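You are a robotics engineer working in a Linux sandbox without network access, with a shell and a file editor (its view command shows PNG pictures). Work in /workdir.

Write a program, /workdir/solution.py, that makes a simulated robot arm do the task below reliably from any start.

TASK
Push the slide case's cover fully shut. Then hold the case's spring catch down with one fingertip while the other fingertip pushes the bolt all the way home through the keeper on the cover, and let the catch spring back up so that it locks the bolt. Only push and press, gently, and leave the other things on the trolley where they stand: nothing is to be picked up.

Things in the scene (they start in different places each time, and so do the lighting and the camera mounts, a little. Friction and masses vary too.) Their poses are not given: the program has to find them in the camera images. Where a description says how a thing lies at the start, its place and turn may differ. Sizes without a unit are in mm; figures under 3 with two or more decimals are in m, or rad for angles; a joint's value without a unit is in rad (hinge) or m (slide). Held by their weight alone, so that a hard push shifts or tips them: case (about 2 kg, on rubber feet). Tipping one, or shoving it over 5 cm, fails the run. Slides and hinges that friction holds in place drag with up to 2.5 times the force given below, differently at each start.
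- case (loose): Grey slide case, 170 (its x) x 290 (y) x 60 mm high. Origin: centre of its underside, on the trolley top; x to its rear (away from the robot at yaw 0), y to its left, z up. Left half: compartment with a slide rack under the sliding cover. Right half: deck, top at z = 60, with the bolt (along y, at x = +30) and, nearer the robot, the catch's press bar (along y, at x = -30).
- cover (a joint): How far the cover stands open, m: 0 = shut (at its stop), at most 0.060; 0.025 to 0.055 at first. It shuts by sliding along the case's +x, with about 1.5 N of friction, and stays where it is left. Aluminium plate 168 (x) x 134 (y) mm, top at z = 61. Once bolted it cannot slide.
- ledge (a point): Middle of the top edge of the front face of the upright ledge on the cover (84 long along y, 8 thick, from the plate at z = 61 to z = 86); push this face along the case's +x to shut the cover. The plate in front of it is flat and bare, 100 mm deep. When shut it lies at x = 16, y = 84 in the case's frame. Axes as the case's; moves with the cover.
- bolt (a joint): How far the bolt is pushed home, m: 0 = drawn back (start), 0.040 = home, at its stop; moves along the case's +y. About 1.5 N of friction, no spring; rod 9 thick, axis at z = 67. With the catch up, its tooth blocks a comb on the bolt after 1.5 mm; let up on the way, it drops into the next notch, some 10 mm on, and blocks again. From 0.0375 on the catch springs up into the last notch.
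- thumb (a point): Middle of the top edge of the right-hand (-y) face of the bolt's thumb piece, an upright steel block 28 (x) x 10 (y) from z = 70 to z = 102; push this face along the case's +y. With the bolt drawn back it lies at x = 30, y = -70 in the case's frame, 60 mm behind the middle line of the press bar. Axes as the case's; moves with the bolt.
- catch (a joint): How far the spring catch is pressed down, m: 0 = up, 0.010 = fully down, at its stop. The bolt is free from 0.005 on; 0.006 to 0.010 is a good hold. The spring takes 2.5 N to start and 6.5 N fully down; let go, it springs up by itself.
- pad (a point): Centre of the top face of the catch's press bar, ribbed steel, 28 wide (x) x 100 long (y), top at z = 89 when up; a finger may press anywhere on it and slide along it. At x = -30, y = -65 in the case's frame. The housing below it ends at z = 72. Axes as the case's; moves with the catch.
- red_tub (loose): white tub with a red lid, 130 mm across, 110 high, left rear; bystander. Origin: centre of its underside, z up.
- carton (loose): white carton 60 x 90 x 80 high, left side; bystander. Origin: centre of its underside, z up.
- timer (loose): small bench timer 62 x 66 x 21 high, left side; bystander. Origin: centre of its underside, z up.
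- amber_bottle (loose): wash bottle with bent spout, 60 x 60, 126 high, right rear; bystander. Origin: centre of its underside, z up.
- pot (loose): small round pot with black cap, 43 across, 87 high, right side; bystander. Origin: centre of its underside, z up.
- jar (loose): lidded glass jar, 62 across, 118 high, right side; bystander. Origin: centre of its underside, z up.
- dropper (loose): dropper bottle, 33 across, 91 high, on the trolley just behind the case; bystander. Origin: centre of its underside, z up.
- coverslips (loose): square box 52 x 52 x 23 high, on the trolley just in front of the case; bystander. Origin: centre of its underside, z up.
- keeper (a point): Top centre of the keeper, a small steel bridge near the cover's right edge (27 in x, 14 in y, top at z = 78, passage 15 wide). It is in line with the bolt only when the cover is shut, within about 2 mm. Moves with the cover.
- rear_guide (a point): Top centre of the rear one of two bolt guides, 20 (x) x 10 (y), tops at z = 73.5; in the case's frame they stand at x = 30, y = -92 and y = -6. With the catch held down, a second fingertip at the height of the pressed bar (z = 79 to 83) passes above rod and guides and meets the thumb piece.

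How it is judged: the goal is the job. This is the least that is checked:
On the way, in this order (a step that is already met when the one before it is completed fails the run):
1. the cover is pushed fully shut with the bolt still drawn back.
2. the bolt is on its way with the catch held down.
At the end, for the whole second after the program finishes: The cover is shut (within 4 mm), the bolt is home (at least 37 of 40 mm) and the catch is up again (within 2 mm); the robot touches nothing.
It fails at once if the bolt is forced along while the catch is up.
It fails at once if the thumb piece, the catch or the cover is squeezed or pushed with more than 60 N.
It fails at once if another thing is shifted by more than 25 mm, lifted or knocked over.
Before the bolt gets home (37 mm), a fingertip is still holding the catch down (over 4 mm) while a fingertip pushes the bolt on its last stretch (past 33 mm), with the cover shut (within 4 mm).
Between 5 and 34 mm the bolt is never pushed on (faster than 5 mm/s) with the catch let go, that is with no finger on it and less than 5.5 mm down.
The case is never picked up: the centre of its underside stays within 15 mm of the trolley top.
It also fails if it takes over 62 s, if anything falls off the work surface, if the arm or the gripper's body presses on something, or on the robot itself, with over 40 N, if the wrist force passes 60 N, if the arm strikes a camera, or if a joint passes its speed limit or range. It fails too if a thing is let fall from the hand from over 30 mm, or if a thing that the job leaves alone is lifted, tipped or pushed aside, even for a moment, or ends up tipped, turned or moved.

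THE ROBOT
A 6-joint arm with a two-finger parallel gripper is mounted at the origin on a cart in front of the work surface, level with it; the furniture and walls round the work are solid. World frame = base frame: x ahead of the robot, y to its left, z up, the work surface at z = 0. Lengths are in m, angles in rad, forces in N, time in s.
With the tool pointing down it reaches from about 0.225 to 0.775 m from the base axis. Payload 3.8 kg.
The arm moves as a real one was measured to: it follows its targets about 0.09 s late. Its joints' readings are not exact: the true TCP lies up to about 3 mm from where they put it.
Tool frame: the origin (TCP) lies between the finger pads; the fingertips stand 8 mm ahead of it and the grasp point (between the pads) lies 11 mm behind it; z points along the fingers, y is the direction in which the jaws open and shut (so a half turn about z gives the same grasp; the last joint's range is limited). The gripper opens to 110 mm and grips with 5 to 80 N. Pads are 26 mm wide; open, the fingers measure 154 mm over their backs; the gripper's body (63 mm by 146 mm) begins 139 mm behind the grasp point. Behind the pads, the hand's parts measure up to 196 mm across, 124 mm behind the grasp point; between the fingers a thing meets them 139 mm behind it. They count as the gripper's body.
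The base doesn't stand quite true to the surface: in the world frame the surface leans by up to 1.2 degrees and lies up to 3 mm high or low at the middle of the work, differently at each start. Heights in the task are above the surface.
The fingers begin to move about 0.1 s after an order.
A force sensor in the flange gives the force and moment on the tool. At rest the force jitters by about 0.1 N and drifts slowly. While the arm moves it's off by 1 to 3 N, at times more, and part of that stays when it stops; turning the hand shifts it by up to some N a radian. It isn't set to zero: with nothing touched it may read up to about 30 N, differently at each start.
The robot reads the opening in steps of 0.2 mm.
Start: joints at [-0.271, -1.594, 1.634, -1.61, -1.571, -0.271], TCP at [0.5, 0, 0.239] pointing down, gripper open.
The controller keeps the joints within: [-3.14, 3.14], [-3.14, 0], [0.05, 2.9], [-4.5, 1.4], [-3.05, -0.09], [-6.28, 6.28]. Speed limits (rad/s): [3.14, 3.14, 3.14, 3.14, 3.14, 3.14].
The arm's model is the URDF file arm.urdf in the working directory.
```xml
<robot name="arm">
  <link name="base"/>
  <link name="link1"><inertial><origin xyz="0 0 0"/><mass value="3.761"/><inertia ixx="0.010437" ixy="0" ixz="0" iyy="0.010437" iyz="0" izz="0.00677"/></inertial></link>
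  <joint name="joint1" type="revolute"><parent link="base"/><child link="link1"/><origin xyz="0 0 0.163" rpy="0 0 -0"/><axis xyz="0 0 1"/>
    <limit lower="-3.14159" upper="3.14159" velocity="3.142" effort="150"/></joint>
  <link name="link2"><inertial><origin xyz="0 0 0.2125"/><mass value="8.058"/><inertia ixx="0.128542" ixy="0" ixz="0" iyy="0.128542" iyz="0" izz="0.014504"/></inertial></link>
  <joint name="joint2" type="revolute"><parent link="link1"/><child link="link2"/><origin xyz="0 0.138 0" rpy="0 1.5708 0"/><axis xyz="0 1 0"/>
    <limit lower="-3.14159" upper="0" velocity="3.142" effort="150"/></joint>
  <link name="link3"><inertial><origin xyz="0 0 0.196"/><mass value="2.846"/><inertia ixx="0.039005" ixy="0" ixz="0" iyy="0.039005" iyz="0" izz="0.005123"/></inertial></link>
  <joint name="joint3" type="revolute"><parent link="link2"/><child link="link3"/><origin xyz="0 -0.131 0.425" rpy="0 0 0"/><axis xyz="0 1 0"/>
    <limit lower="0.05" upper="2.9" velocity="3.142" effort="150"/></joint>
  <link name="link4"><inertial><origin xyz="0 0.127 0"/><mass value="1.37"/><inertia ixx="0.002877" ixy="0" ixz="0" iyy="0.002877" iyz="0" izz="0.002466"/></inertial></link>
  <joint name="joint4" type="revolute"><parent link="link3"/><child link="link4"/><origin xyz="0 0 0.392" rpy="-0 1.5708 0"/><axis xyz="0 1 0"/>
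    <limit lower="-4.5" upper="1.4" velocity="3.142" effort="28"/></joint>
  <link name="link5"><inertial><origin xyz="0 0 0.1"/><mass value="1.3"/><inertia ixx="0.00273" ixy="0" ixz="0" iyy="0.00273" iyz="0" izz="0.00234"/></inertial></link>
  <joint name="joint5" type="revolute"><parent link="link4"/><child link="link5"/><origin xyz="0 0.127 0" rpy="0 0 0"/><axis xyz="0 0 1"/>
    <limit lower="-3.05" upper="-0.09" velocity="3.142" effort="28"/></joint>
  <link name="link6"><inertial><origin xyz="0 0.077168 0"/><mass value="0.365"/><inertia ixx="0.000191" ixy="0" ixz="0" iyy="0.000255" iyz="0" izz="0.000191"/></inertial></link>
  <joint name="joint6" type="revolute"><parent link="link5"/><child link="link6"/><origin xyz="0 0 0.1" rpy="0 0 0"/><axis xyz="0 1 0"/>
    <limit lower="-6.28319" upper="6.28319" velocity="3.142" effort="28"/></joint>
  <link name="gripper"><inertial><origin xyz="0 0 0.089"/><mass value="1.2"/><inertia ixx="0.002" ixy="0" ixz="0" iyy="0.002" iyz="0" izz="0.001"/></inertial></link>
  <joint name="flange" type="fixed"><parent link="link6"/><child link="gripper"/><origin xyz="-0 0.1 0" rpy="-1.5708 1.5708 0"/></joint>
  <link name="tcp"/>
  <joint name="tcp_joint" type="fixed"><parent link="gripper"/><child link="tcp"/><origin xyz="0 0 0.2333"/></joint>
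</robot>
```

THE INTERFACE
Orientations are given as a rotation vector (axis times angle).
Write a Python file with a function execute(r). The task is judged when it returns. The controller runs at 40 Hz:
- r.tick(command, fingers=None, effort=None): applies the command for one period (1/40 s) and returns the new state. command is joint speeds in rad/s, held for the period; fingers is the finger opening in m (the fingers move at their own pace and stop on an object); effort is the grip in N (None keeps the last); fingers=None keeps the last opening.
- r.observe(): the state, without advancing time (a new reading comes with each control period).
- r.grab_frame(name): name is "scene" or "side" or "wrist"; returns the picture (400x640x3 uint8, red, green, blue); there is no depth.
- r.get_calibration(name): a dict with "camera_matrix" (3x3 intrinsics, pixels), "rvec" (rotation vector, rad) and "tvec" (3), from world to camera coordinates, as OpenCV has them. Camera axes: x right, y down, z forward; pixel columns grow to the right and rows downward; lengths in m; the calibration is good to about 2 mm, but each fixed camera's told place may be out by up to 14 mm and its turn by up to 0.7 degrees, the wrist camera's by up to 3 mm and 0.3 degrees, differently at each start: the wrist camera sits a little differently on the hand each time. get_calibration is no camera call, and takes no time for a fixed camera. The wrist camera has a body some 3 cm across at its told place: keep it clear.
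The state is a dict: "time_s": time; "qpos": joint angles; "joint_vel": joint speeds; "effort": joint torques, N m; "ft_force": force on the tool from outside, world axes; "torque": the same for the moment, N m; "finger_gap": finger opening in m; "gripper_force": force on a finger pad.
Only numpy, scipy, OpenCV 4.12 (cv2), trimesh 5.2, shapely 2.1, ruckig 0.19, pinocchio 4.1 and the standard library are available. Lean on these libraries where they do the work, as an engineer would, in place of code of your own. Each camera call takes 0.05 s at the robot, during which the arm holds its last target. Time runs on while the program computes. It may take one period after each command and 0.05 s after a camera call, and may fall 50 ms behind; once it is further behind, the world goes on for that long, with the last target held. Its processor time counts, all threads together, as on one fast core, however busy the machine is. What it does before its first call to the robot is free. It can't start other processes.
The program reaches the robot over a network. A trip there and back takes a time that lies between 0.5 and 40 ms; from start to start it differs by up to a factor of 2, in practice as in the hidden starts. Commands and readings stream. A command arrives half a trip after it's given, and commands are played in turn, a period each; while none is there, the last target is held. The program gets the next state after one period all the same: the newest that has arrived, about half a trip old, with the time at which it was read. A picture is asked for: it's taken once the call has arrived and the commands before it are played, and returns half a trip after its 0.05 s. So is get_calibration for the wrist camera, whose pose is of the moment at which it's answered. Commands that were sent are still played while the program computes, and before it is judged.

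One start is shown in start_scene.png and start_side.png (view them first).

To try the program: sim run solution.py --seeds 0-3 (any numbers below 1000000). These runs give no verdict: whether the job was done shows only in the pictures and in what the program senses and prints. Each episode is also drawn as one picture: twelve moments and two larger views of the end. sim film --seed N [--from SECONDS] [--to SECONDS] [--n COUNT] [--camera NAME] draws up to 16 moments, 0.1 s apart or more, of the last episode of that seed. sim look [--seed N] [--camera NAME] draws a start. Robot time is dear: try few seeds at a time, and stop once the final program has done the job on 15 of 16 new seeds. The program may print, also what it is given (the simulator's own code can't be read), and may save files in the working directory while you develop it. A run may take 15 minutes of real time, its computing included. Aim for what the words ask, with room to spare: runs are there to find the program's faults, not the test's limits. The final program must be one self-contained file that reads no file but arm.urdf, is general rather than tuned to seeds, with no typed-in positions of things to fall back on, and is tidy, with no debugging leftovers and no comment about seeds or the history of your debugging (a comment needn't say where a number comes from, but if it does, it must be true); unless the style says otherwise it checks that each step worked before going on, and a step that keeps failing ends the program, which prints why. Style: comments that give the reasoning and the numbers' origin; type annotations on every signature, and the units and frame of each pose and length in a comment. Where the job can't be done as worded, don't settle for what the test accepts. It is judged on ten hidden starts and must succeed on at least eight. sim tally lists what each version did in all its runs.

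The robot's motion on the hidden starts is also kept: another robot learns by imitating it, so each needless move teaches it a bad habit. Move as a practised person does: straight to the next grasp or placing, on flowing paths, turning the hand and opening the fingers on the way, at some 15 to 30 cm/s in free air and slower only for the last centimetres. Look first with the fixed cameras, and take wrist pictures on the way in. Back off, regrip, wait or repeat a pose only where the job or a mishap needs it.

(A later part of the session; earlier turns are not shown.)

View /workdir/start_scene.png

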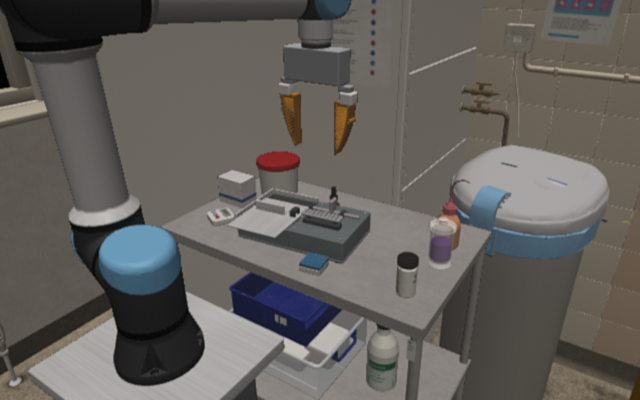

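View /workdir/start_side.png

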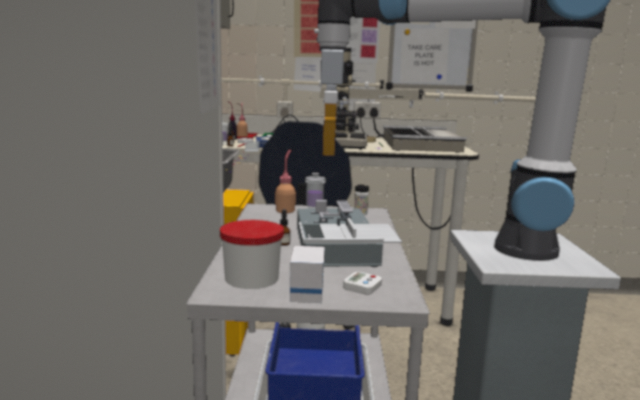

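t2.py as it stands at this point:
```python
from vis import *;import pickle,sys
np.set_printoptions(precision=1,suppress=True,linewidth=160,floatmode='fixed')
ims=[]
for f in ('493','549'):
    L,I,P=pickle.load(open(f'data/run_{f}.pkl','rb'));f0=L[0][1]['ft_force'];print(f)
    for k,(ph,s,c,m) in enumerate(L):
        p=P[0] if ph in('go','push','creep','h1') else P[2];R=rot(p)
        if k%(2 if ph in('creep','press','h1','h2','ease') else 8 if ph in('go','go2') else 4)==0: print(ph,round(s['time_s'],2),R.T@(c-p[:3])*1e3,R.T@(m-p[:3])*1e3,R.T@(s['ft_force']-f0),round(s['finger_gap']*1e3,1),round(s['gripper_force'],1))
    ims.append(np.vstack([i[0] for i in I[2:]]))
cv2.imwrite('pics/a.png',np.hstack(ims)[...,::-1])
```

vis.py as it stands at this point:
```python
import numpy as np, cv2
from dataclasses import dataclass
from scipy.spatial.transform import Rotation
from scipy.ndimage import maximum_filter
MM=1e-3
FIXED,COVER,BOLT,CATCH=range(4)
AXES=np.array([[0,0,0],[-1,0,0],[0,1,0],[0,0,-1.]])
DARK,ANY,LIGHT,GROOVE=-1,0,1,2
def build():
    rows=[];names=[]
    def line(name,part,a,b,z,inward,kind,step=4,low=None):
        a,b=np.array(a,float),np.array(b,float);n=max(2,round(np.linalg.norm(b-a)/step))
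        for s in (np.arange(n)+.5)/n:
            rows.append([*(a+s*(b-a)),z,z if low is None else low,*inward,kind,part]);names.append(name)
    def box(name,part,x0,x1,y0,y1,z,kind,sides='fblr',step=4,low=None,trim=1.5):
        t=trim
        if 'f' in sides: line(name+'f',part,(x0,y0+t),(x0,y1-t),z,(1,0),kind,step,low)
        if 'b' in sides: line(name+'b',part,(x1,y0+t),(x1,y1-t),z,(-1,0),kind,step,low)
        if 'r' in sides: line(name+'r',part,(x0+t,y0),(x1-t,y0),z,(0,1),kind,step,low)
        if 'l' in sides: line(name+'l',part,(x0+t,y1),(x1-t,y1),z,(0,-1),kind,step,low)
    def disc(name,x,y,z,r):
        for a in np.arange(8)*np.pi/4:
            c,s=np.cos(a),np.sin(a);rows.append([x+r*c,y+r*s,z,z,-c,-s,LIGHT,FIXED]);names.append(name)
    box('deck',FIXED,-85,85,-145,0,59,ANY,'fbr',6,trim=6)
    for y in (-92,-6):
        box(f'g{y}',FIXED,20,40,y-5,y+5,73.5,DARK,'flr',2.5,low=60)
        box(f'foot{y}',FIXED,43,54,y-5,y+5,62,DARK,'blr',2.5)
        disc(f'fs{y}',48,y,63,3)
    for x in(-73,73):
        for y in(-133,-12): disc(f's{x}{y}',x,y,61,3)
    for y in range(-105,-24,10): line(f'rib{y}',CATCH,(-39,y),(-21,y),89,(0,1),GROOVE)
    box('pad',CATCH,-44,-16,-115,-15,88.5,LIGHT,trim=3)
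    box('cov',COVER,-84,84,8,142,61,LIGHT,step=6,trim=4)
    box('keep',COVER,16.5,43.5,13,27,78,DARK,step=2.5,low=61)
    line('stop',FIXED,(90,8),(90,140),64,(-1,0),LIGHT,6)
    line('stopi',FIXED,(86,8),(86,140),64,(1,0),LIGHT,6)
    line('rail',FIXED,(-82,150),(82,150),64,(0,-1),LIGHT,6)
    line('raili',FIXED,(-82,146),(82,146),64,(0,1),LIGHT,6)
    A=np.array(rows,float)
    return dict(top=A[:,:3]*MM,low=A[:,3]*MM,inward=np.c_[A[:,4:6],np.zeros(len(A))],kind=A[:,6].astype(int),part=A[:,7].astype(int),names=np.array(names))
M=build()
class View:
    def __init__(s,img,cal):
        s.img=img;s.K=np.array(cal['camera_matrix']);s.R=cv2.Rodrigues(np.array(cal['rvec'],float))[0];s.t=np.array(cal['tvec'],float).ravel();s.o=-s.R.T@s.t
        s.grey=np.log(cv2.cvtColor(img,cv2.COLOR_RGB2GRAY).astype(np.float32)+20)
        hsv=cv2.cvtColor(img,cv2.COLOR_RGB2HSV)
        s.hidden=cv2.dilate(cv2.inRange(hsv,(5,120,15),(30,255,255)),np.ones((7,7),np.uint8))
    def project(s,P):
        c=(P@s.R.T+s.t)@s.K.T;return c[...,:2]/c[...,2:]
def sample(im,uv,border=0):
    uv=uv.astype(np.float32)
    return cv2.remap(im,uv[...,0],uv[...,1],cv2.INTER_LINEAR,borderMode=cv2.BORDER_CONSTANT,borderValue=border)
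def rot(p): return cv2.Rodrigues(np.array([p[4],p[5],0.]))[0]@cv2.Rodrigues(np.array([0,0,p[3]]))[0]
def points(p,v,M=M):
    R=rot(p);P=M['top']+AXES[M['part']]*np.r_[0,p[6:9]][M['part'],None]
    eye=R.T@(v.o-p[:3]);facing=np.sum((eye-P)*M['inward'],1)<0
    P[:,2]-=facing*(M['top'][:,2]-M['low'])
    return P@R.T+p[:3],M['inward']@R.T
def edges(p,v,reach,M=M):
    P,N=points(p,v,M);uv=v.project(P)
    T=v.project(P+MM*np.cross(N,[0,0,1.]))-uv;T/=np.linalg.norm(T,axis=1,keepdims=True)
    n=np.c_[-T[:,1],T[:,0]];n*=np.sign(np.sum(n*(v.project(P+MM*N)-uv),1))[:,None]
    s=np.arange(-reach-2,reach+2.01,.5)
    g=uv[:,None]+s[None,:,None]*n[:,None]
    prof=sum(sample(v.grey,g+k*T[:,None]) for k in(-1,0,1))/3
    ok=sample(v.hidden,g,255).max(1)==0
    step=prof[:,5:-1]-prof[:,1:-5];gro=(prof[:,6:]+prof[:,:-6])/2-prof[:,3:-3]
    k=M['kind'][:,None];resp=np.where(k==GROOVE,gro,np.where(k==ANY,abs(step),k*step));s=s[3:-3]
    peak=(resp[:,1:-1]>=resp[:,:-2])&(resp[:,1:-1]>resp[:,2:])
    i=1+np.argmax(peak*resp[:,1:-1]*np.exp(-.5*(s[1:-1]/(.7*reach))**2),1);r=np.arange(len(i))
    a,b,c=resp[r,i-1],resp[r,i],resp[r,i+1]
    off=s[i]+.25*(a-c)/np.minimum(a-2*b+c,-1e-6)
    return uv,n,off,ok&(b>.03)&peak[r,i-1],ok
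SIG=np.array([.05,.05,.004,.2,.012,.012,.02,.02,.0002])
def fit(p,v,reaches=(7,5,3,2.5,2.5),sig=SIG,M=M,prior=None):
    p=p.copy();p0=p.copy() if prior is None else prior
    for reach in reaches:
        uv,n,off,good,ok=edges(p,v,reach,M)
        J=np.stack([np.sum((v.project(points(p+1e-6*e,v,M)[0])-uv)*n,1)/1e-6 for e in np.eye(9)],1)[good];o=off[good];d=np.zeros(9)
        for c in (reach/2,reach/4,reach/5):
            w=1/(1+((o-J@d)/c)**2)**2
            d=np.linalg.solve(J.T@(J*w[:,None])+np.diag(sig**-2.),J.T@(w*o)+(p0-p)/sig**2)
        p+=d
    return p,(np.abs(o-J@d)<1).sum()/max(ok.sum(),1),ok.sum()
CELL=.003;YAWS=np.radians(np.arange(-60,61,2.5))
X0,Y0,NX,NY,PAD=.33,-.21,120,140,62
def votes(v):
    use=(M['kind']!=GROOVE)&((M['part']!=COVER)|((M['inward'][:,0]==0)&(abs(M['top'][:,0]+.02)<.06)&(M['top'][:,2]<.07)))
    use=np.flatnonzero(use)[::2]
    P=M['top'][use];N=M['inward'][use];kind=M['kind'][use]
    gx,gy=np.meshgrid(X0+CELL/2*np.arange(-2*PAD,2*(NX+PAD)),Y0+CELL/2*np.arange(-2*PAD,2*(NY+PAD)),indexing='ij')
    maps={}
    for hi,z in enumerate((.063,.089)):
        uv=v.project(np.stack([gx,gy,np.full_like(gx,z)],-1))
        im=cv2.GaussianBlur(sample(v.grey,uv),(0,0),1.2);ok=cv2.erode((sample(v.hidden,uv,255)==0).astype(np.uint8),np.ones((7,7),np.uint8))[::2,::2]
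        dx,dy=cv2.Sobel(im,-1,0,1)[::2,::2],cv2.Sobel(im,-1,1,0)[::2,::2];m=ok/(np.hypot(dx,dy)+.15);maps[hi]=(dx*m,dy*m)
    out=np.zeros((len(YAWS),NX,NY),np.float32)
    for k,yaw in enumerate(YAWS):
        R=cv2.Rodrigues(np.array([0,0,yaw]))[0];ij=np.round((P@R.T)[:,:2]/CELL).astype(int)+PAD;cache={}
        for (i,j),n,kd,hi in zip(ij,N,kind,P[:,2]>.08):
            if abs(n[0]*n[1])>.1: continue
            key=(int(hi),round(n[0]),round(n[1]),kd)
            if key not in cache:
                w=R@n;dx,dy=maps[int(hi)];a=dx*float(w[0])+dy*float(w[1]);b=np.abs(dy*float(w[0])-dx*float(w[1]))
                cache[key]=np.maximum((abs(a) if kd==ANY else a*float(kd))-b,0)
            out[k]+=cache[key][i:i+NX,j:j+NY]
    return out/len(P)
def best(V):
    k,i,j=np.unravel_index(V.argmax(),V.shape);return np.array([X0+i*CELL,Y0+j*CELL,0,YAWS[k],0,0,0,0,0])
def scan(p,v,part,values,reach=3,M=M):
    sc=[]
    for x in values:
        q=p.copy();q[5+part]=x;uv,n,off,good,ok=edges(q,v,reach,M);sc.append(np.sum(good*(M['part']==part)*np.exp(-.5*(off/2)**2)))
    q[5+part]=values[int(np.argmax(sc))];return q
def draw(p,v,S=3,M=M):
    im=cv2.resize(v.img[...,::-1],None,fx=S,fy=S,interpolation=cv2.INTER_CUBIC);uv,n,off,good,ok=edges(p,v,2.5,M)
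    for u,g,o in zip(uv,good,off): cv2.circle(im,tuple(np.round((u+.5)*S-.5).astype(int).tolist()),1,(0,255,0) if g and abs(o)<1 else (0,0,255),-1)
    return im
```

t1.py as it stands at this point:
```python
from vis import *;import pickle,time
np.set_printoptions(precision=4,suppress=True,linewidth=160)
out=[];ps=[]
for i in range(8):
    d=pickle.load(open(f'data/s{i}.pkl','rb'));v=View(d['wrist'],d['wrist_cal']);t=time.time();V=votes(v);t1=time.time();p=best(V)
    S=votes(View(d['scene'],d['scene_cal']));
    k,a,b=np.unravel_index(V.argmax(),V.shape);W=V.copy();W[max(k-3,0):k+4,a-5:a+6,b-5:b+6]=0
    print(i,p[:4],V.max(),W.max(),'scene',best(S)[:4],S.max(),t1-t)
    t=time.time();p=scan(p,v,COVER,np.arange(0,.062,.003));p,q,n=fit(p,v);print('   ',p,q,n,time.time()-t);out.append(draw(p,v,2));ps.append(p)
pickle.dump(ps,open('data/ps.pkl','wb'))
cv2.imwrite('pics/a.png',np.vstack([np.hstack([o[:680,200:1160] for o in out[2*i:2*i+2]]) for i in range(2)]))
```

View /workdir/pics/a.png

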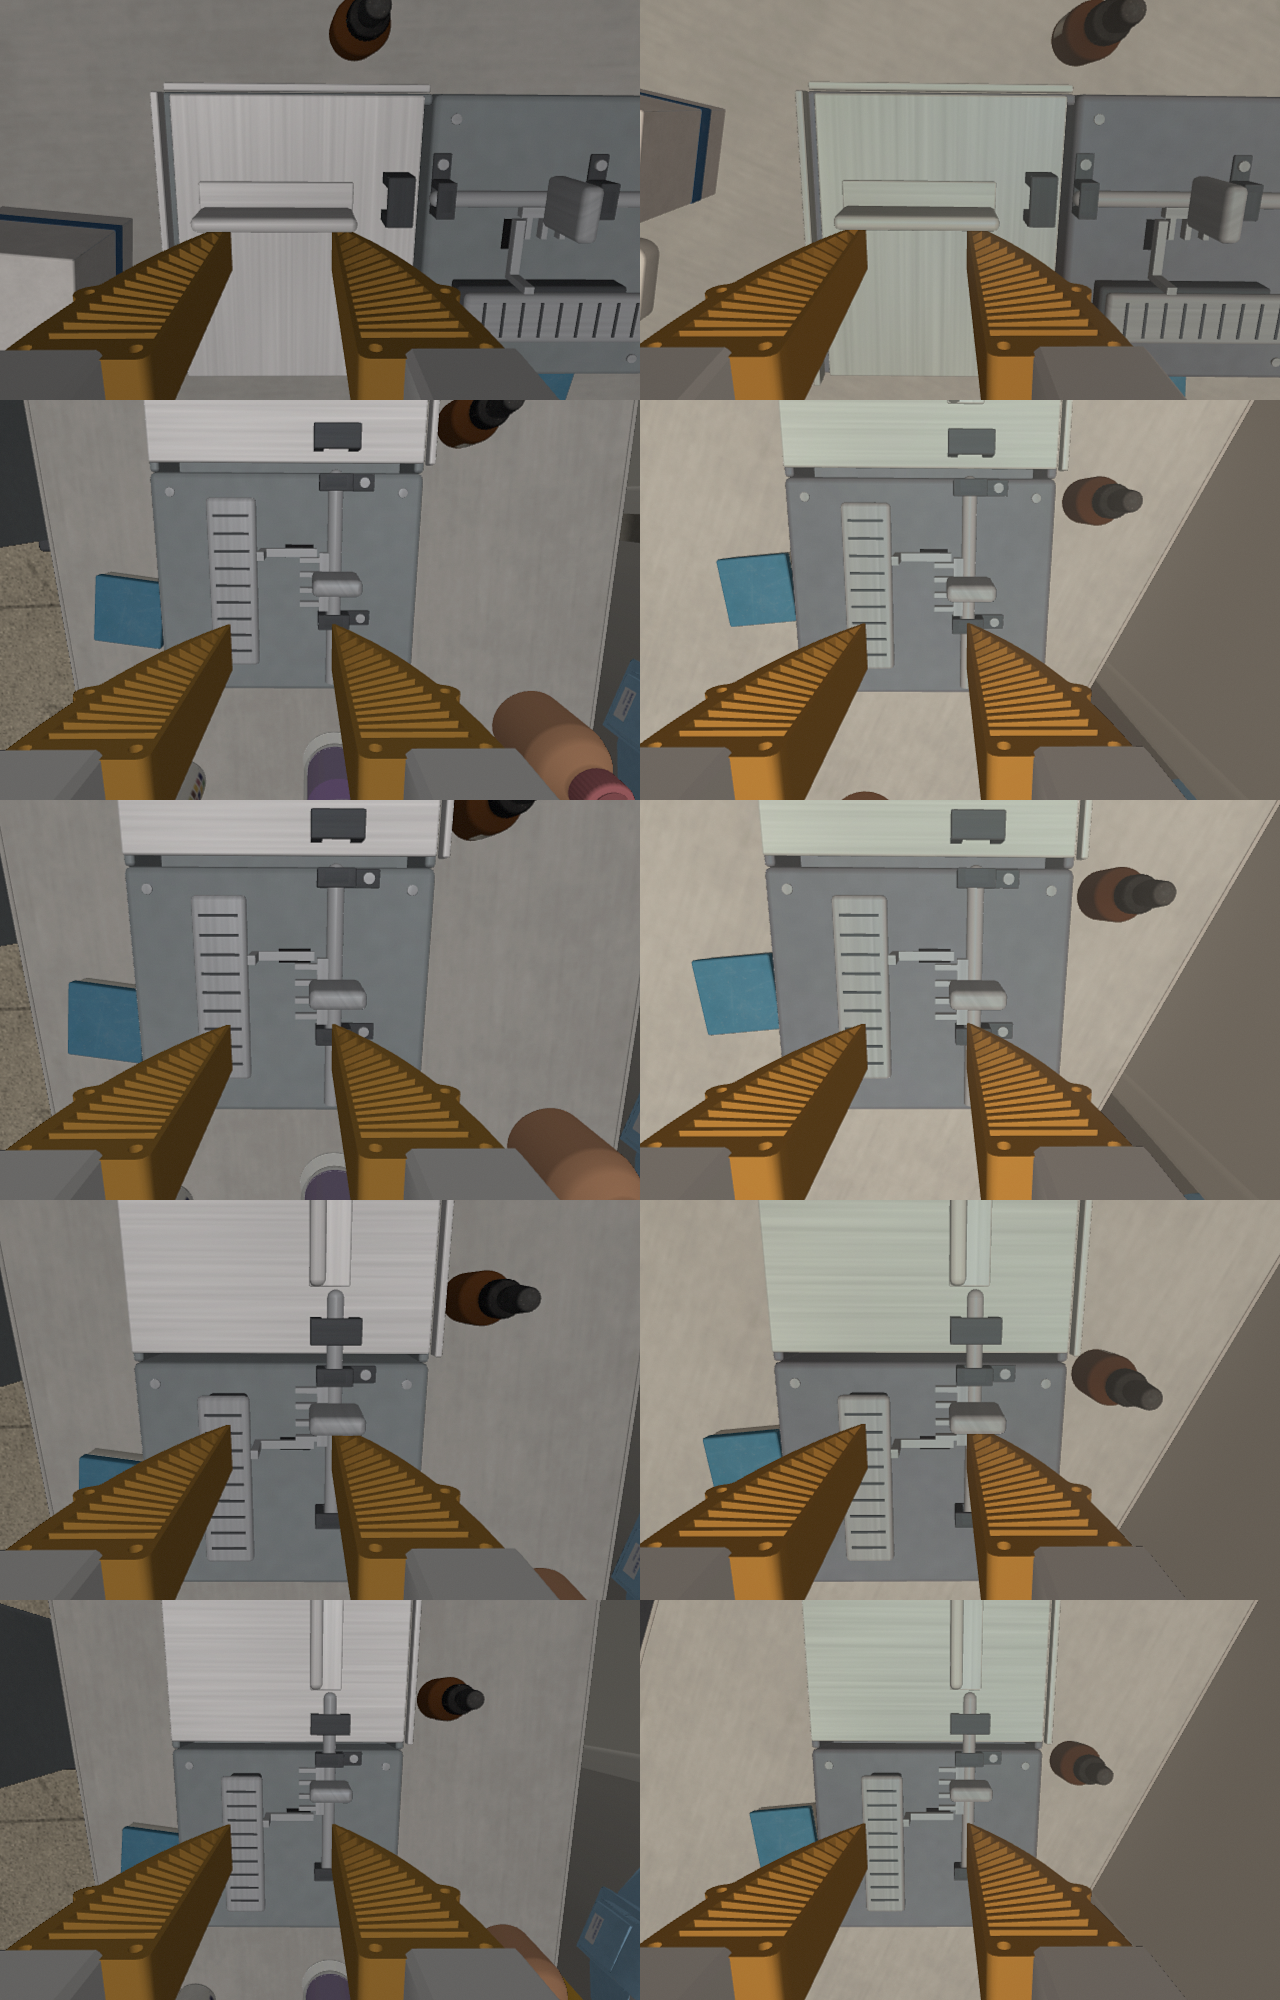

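```bash
cd /workdir; cat > t3.py <<'E'
from vis import *;import pickle
np.set_printoptions(precision=2,suppress=True,linewidth=160)
rows=[]
for f in ('493','549'):
    L,I,P=pickle.load(open(f'data/run_{f}.pkl','rb'));row=[]
    g=np.array([s['gripper_force'] for ph,s,c,m in L if ph=='slide']);print(g[20:60])
    for k in (3,6):
        v=View(*I[k][:2]);p,a,b=fit(P[2],v)
        gy,gx=np.meshgrid(np.arange(50,-150,-.25),np.arange(-50,60,.25),indexing='ij')
        W=np.stack([gx,gy,np.full_like(gx,69)],-1)*MM@rot(p).T+p[:3];im=cv2.remap(v.img,*v.project(W).astype(np.float32).transpose(2,0,1),cv2.INTER_CUBIC)
        for y in range(-140,50,10): cv2.putText(im,str(y),(0,(50-y)*4+4),0,.35,(255,0,0));cv2.line(im,(32,(50-y)*4),(42,(50-y)*4),(255,0,0))
        for x in range(-40,60,10): cv2.putText(im,str(x),((x+50)*4-8,795),0,.35,(255,0,0));cv2.line(im,((x+50)*4,770),((x+50)*4,783),(255,0,0))
        row.append(im);print(rot(p).T@(v.o-p[:3])*1e3)
    rows+=row
cv2.imwrite('pics/a.png',np.hstack(rows)[...,::-1])
E
python t3.py
```

View /workdir/pics/a.png

```text
[2.79 2.79 2.79 2.79 2.79 2.79 2.79 2.79 2.79 2.79 4.06 4.33 4.31 4.31 4.31 4.31 4.31 4.31 4.31 4.31 4.31 4.31 4.31 4.31 4.31 4.31 4.31 4.31 4.31 4.31 4.31
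 4.31 4.31 4.31 4.31 4.31 4.31 4.31 4.31 4.31]
[ 19.01 -12.35 332.58]
[ 20.39  40.33 369.08]
[2.78 2.78 2.78 2.78 2.78 2.78 2.78 2.78 2.8  3.85 3.84 3.85 3.85 3.85 3.85 3.85 3.85 3.85 3.85 3.85 3.85 3.85 3.85 3.85 3.85 3.85 3.85 3.85 3.85 3.85 3.85
 3.85 3.85 3.85 3.85 3.85 3.85 3.85 3.85 3.85]
[ 18.9  -10.79 334.08]
[ 16.38  37.96 371.  ]
```

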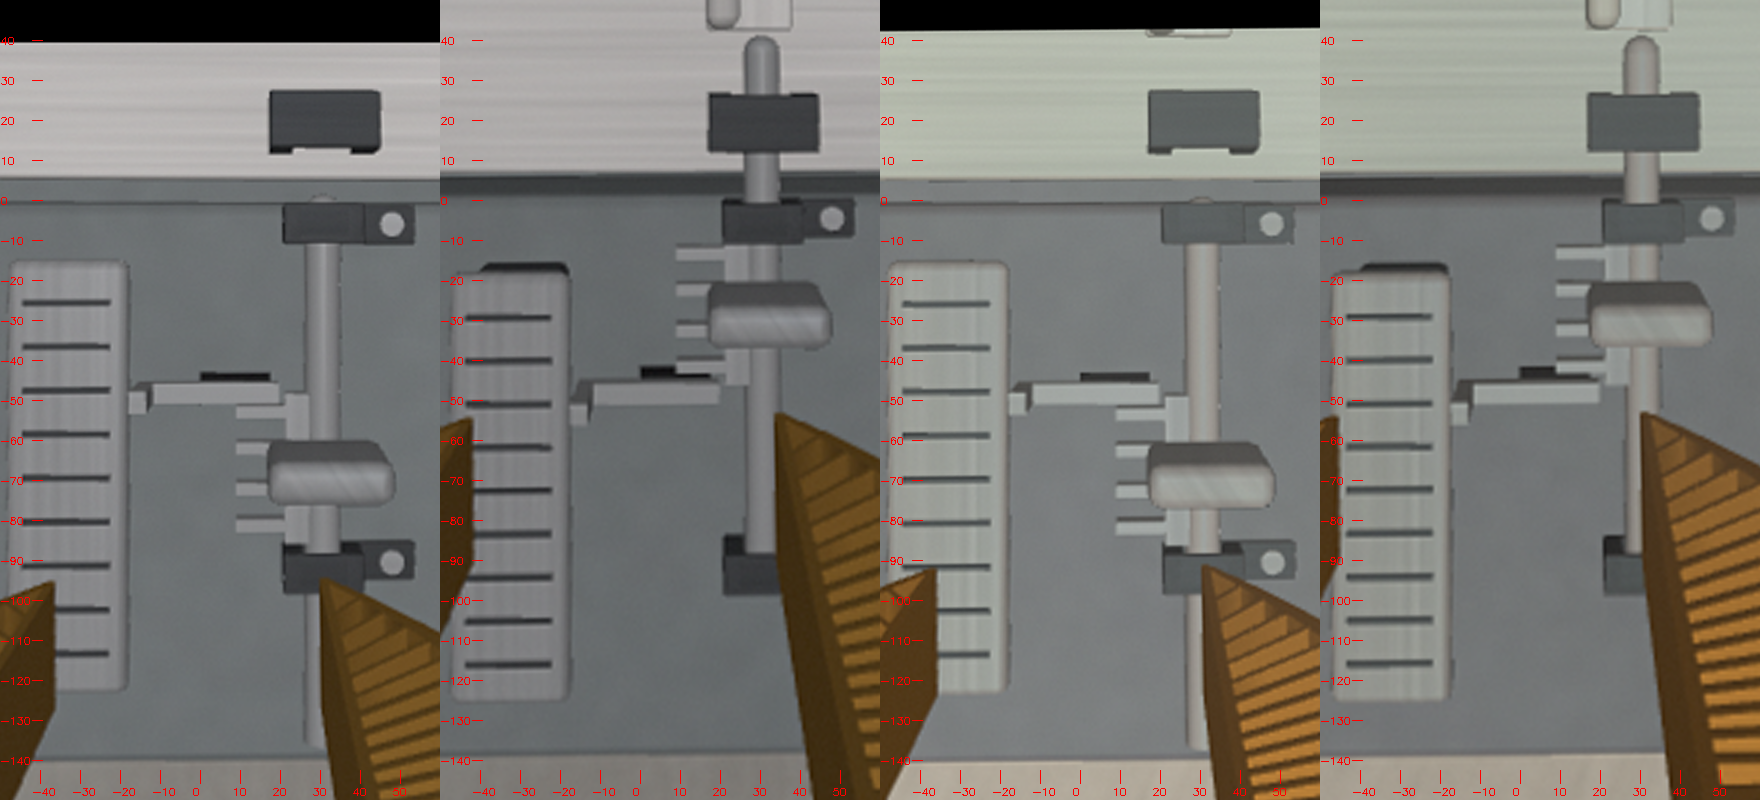

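```bash
cd /workdir; python - <<'E'
s=open('vis.py').read()
s=s.replace("    A=np.array(rows,float)","""    for y in(-52.7,-62.2,-71.8,-81.3): box(f'tooth{y}',BOLT,9,17,y-1.5,y+1.5,70,LIGHT,'lr',2,trim=1)
    box('thumb',BOLT,16,44,-70,-60,100,LIGHT,'r',2,trim=3)
    A=np.array(rows,float)""")
s=s.replace("rows.append([x+r*c,y+r*s,z,z,-c,-s,LIGHT,FIXED]);names.append(name)","rows.append([x+r*c,y+r*s,z,z,-c,-s,LIGHT,FIXED]);names.append('D'+name)")
s=s.replace("box('cov',COVER,-84,84,8,142","box('cov',COVER,-84,84,7,141")
open('vis.py','w').write(s)
E
cat > ba.py <<'E'
from vis import *;import pickle,copy
np.set_printoptions(precision=2,suppress=True,linewidth=160)
ps=pickle.load(open('data/ps.pkl','rb'));V=[]
for i in range(8):
    d=pickle.load(open(f'data/s{i}.pkl','rb'));V.append([View(d['wrist'],d['wrist_cal']),ps[i]])
for f in ('493','549'):
    L,I,P=pickle.load(open(f'data/run_{f}.pkl','rb'))
    V.append([View(*I[1][:2]),P[0]]);V.append([View(*I[2][:2]),P[1]]);V.append([View(*I[3][:2]),P[2]]);q=P[2].copy();q[7]=.04;V.append([View(*I[6][:2]),q])
names=list(dict.fromkeys(M['names']));G=[]
for n in names:
    m=M['names']==n
    if n[0]=='D':
        for nm,d in(('x',[1,0,0]),('y',[0,1,0])): G.append((n+nm,m[:,None]*np.array(d,float),1.5))
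        G.append((n+'r',m[:,None]*M['inward'],1))
    else: G.append((n,m[:,None]*M['inward'],.1 if n[:3]=='rib' or n=='thumbr' else .3 if n[0]=='g' else 1.5))
for pre in('stop','rail','deck','foot','Ds','Dfs','tooth','pad','thumb'):
    G.append((pre+'_z',np.char.startswith(M['names'],pre)[:,None]*np.array([0,0,1.]),2))
x=np.zeros(len(G));B=np.array([g[1] for g in G])*MM;sg=np.array([g[2] for g in G])
def mod(x):
    m=dict(M);d=np.tensordot(x,B,1);m['top']=M['top']+d;m['low']=M['low']+d[:,2];return m
for it in range(6):
    m=mod(x);H=np.diag(sg**-2.);b=-x/sg**2;Q=[]
    for e in V:
        v=e[0];e[1],q,_=fit(e[1],v,(4,3,2.5),M=m);p=e[1];Q.append(q);uv,n,off,good,ok=edges(p,v,3,m)
        Jp=np.stack([np.sum((v.project(points(p+1e-6*k,v,m)[0])-uv)*n,1)/1e-6 for k in np.eye(9)],1)
        Jm=np.stack([np.sum((v.project(points(p,v,mod(x+.01*k))[0])-uv)*n,1)/.01 for k in np.eye(len(x))],1)
        w=good/(1+(off/1.2)**2)**2
        A=np.linalg.inv(Jp.T@(Jp*w[:,None])+np.diag(SIG**-2));C=Jm.T@(Jp*w[:,None])
        H+=Jm.T@(Jm*w[:,None])-C@A@C.T;b+=Jm.T@(w*off)-C@A@Jp.T@(w*off)
    x+=np.linalg.solve(H,b);print(np.array(Q))
E=[edges(p,v,2.5,m) for v,p in V]
for g,a in zip(G,x):
    k=np.abs(g[1]).sum(1)>0;o=np.concatenate([e[2][k&e[3]] for e in E]);n=sum((k&e[4]).sum() for e in E)
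    print(g[0],round(a,2),'found %.2f rms %.2f'%(len(o)/n,np.sqrt(np.mean(o**2))))
for v,p in V: print(p*1e3)
E
python ba.py
```

```text
[0.9  0.84 0.83 0.8  0.89 0.87 0.84 0.84 0.75 0.76 0.76 0.75 0.7  0.78 0.7  0.79]
[0.95 0.9  0.89 0.88 0.91 0.86 0.95 0.89 0.9  0.88 0.84 0.87 0.83 0.89 0.85 0.86]
[0.95 0.94 0.89 0.88 0.97 0.9  0.96 0.95 0.9  0.88 0.88 0.87 0.84 0.89 0.9  0.88]
[0.95 0.97 0.91 0.88 0.98 0.91 0.95 0.96 0.9  0.86 0.9  0.87 0.84 0.89 0.9  0.88]
[0.93 0.97 0.94 0.88 0.98 0.91 0.95 0.95 0.9  0.84 0.92 0.89 0.83 0.89 0.91 0.87]
[0.93 0.97 0.95 0.89 0.98 0.92 0.95 0.95 0.9  0.85 0.93 0.9  0.79 0.88 0.91 0.87]
deckf -0.47 found 0.91 rms 0.64
deckb -0.47 found 1.00 rms 0.32
deckr -0.13 found 1.00 rms 0.16
g-92f 0.05 found 0.94 rms 0.23
g-92r 0.26 found 1.00 rms 0.19
g-92l 0.25 found 0.51 rms 1.44
foot-92b -0.24 found 1.00 rms 0.27
foot-92r -0.15 found 1.00 rms 0.37
foot-92l -0.58 found 0.93 rms 0.20
Dfs-92x 0.15 found 0.97 rms 0.34
Dfs-92y 0.28 found 0.97 rms 0.34
Dfs-92r 0.04 found 0.97 rms 0.34
g-6f -0.05 found 1.00 rms 0.18
g-6r 0.31 found 1.00 rms 0.25
g-6l -0.0 found 0.95 rms 0.95
foot-6b -0.26 found 1.00 rms 0.19
foot-6r 0.23 found 1.00 rms 0.17
foot-6l -0.46 found 0.88 rms 0.59
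Dfs-6x 0.14 found 1.00 rms 0.15
Dfs-6y 0.34 found 1.00 rms 0.15
Dfs-6r -0.0 found 1.00 rms 0.15
Ds-73-133x 0.97 found 1.00 rms 0.26
Ds-73-133y 0.14 found 1.00 rms 0.26
Ds-73-133r 0.42 found 1.00 rms 0.26
Ds-73-12x 0.61 found 0.86 rms 0.22
Ds-73-12y 0.24 found 0.86 rms 0.22
Ds-73-12r 0.38 found 0.86 rms 0.22
Ds73-133x -0.82 found 1.00 rms 0.21
Ds73-133y 0.15 found 1.00 rms 0.21
Ds73-133r 0.39 found 1.00 rms 0.21
Ds73-12x -0.74 found 1.00 rms 0.19
Ds73-12y 0.27 found 1.00 rms 0.19
Ds73-12r 0.36 found 1.00 rms 0.19
rib-105 -0.04 found 1.00 rms 0.15
rib-95 -0.02 found 1.00 rms 0.12
rib-85 -0.03 found 1.00 rms 0.11
rib-75 -0.03 found 1.00 rms 0.12
rib-65 0.01 found 1.00 rms 0.14
rib-55 0.0 found 1.00 rms 0.14
rib-45 0.02 found 1.00 rms 0.15
rib-35 0.02 found 1.00 rms 0.12
rib-25 0.05 found 1.00 rms 0.13
padf 0.57 found 1.00 rms 0.56
padb 0.68 found 1.00 rms 0.75
padr 0.63 found 1.00 rms 0.37
padl 0.32 found 1.00 rms 0.75
covf 0.26 found 1.00 rms 0.15
covb 0.26 found 1.00 rms 0.54
covr -0.8 found 0.99 rms 0.49
covl 1.07 found 1.00 rms 0.19
keepf 0.05 found 1.00 rms 0.32
keepb 0.03 found 1.00 rms 0.28
keepr -0.52 found 0.96 rms 0.68
keepl 0.79 found 0.86 rms 0.77
stop 0.82 found 1.00 rms 0.28
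stopi 0.03 found 1.00 rms 0.22
rail 2.7 found 1.00 rms 0.21
raili -2.01 found 1.00 rms 0.22
tooth-52.7r -2.07 found 1.00 rms 0.10
tooth-52.7l 2.36 found 0.94 rms 0.27
tooth-62.2r -1.61 found 0.94 rms 0.38
tooth-62.2l 1.67 found 0.92 rms 0.19
tooth-71.8r -2.05 found 0.81 rms 0.30
tooth-71.8l 2.11 found 0.79 rms 0.35
tooth-81.3r -1.64 found 0.81 rms 0.09
tooth-81.3l 1.61 found 0.96 rms 0.30
thumbr 0.07 found 0.94 rms 0.84
stop_z 1.88 found 1.00 rms 0.25
rail_z 3.93 found 1.00 rms 0.22
deck_z -2.77 found 0.97 rms 0.42
foot_z -0.53 found 0.97 rms 0.33
Ds_z 0.29 found 0.95 rms 0.22
Dfs_z 0.87 found 0.99 rms 0.26
tooth_z -0.07 found 0.90 rms 0.27
pad_z -1.53 found 1.00 rms 0.67
thumb_z 1.1 found 0.94 rms 0.84
[493.8  -56.96   4.09 -27.89   8.69  -3.85  49.63   1.99   0.02]
[548.71   6.08   1.24 438.49  -4.59   7.71  34.29   1.57  -0.03]
[ 559.03  -72.12   -0.18 -289.92    3.08   -5.29   43.16    1.71   -0.11]
[583.57 -55.48   0.79 242.43   0.55 -23.54  27.97   1.45  -0.07]
[ 538.06  -39.46    2.34 -569.14   -8.41    7.5    43.48    1.41   -0.  ]
[480.93  -1.89  -0.77  34.6   11.69  -6.21  26.98   1.53  -0.1 ]
[ 523.39  -95.74    5.5  -110.51   -3.88   12.4    54.89    1.56   -0.27]
[ 525.82  -65.51    2.5  -412.68    8.57  -11.38   34.39    1.85   -0.17]
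[493.87 -56.63   4.56 -28.06  10.2   -2.78  49.56   1.45   0.1 ]
[494.45 -56.94   4.53 -31.13  11.22  -0.13  -0.3    1.53   0.07]
[497.51 -59.05   4.28 -30.51   3.46  -5.99  -0.17   2.04   0.02]
[497.8  -58.62   4.44 -30.61   0.59  -4.4   -0.12  41.38   0.03]
[548.92   5.08   1.68 439.39  -6.16   9.58  34.46   5.21   0.18]
[552.02   6.7    1.63 427.28  -7.08  13.64  -0.19   1.04   0.2 ]
[553.7    3.41   1.05 427.78  -5.63   5.76  -0.27   1.5    0.04]
[553.57   4.4    1.36 428.32  -8.64   6.67  -0.37  41.2    0.05]
```

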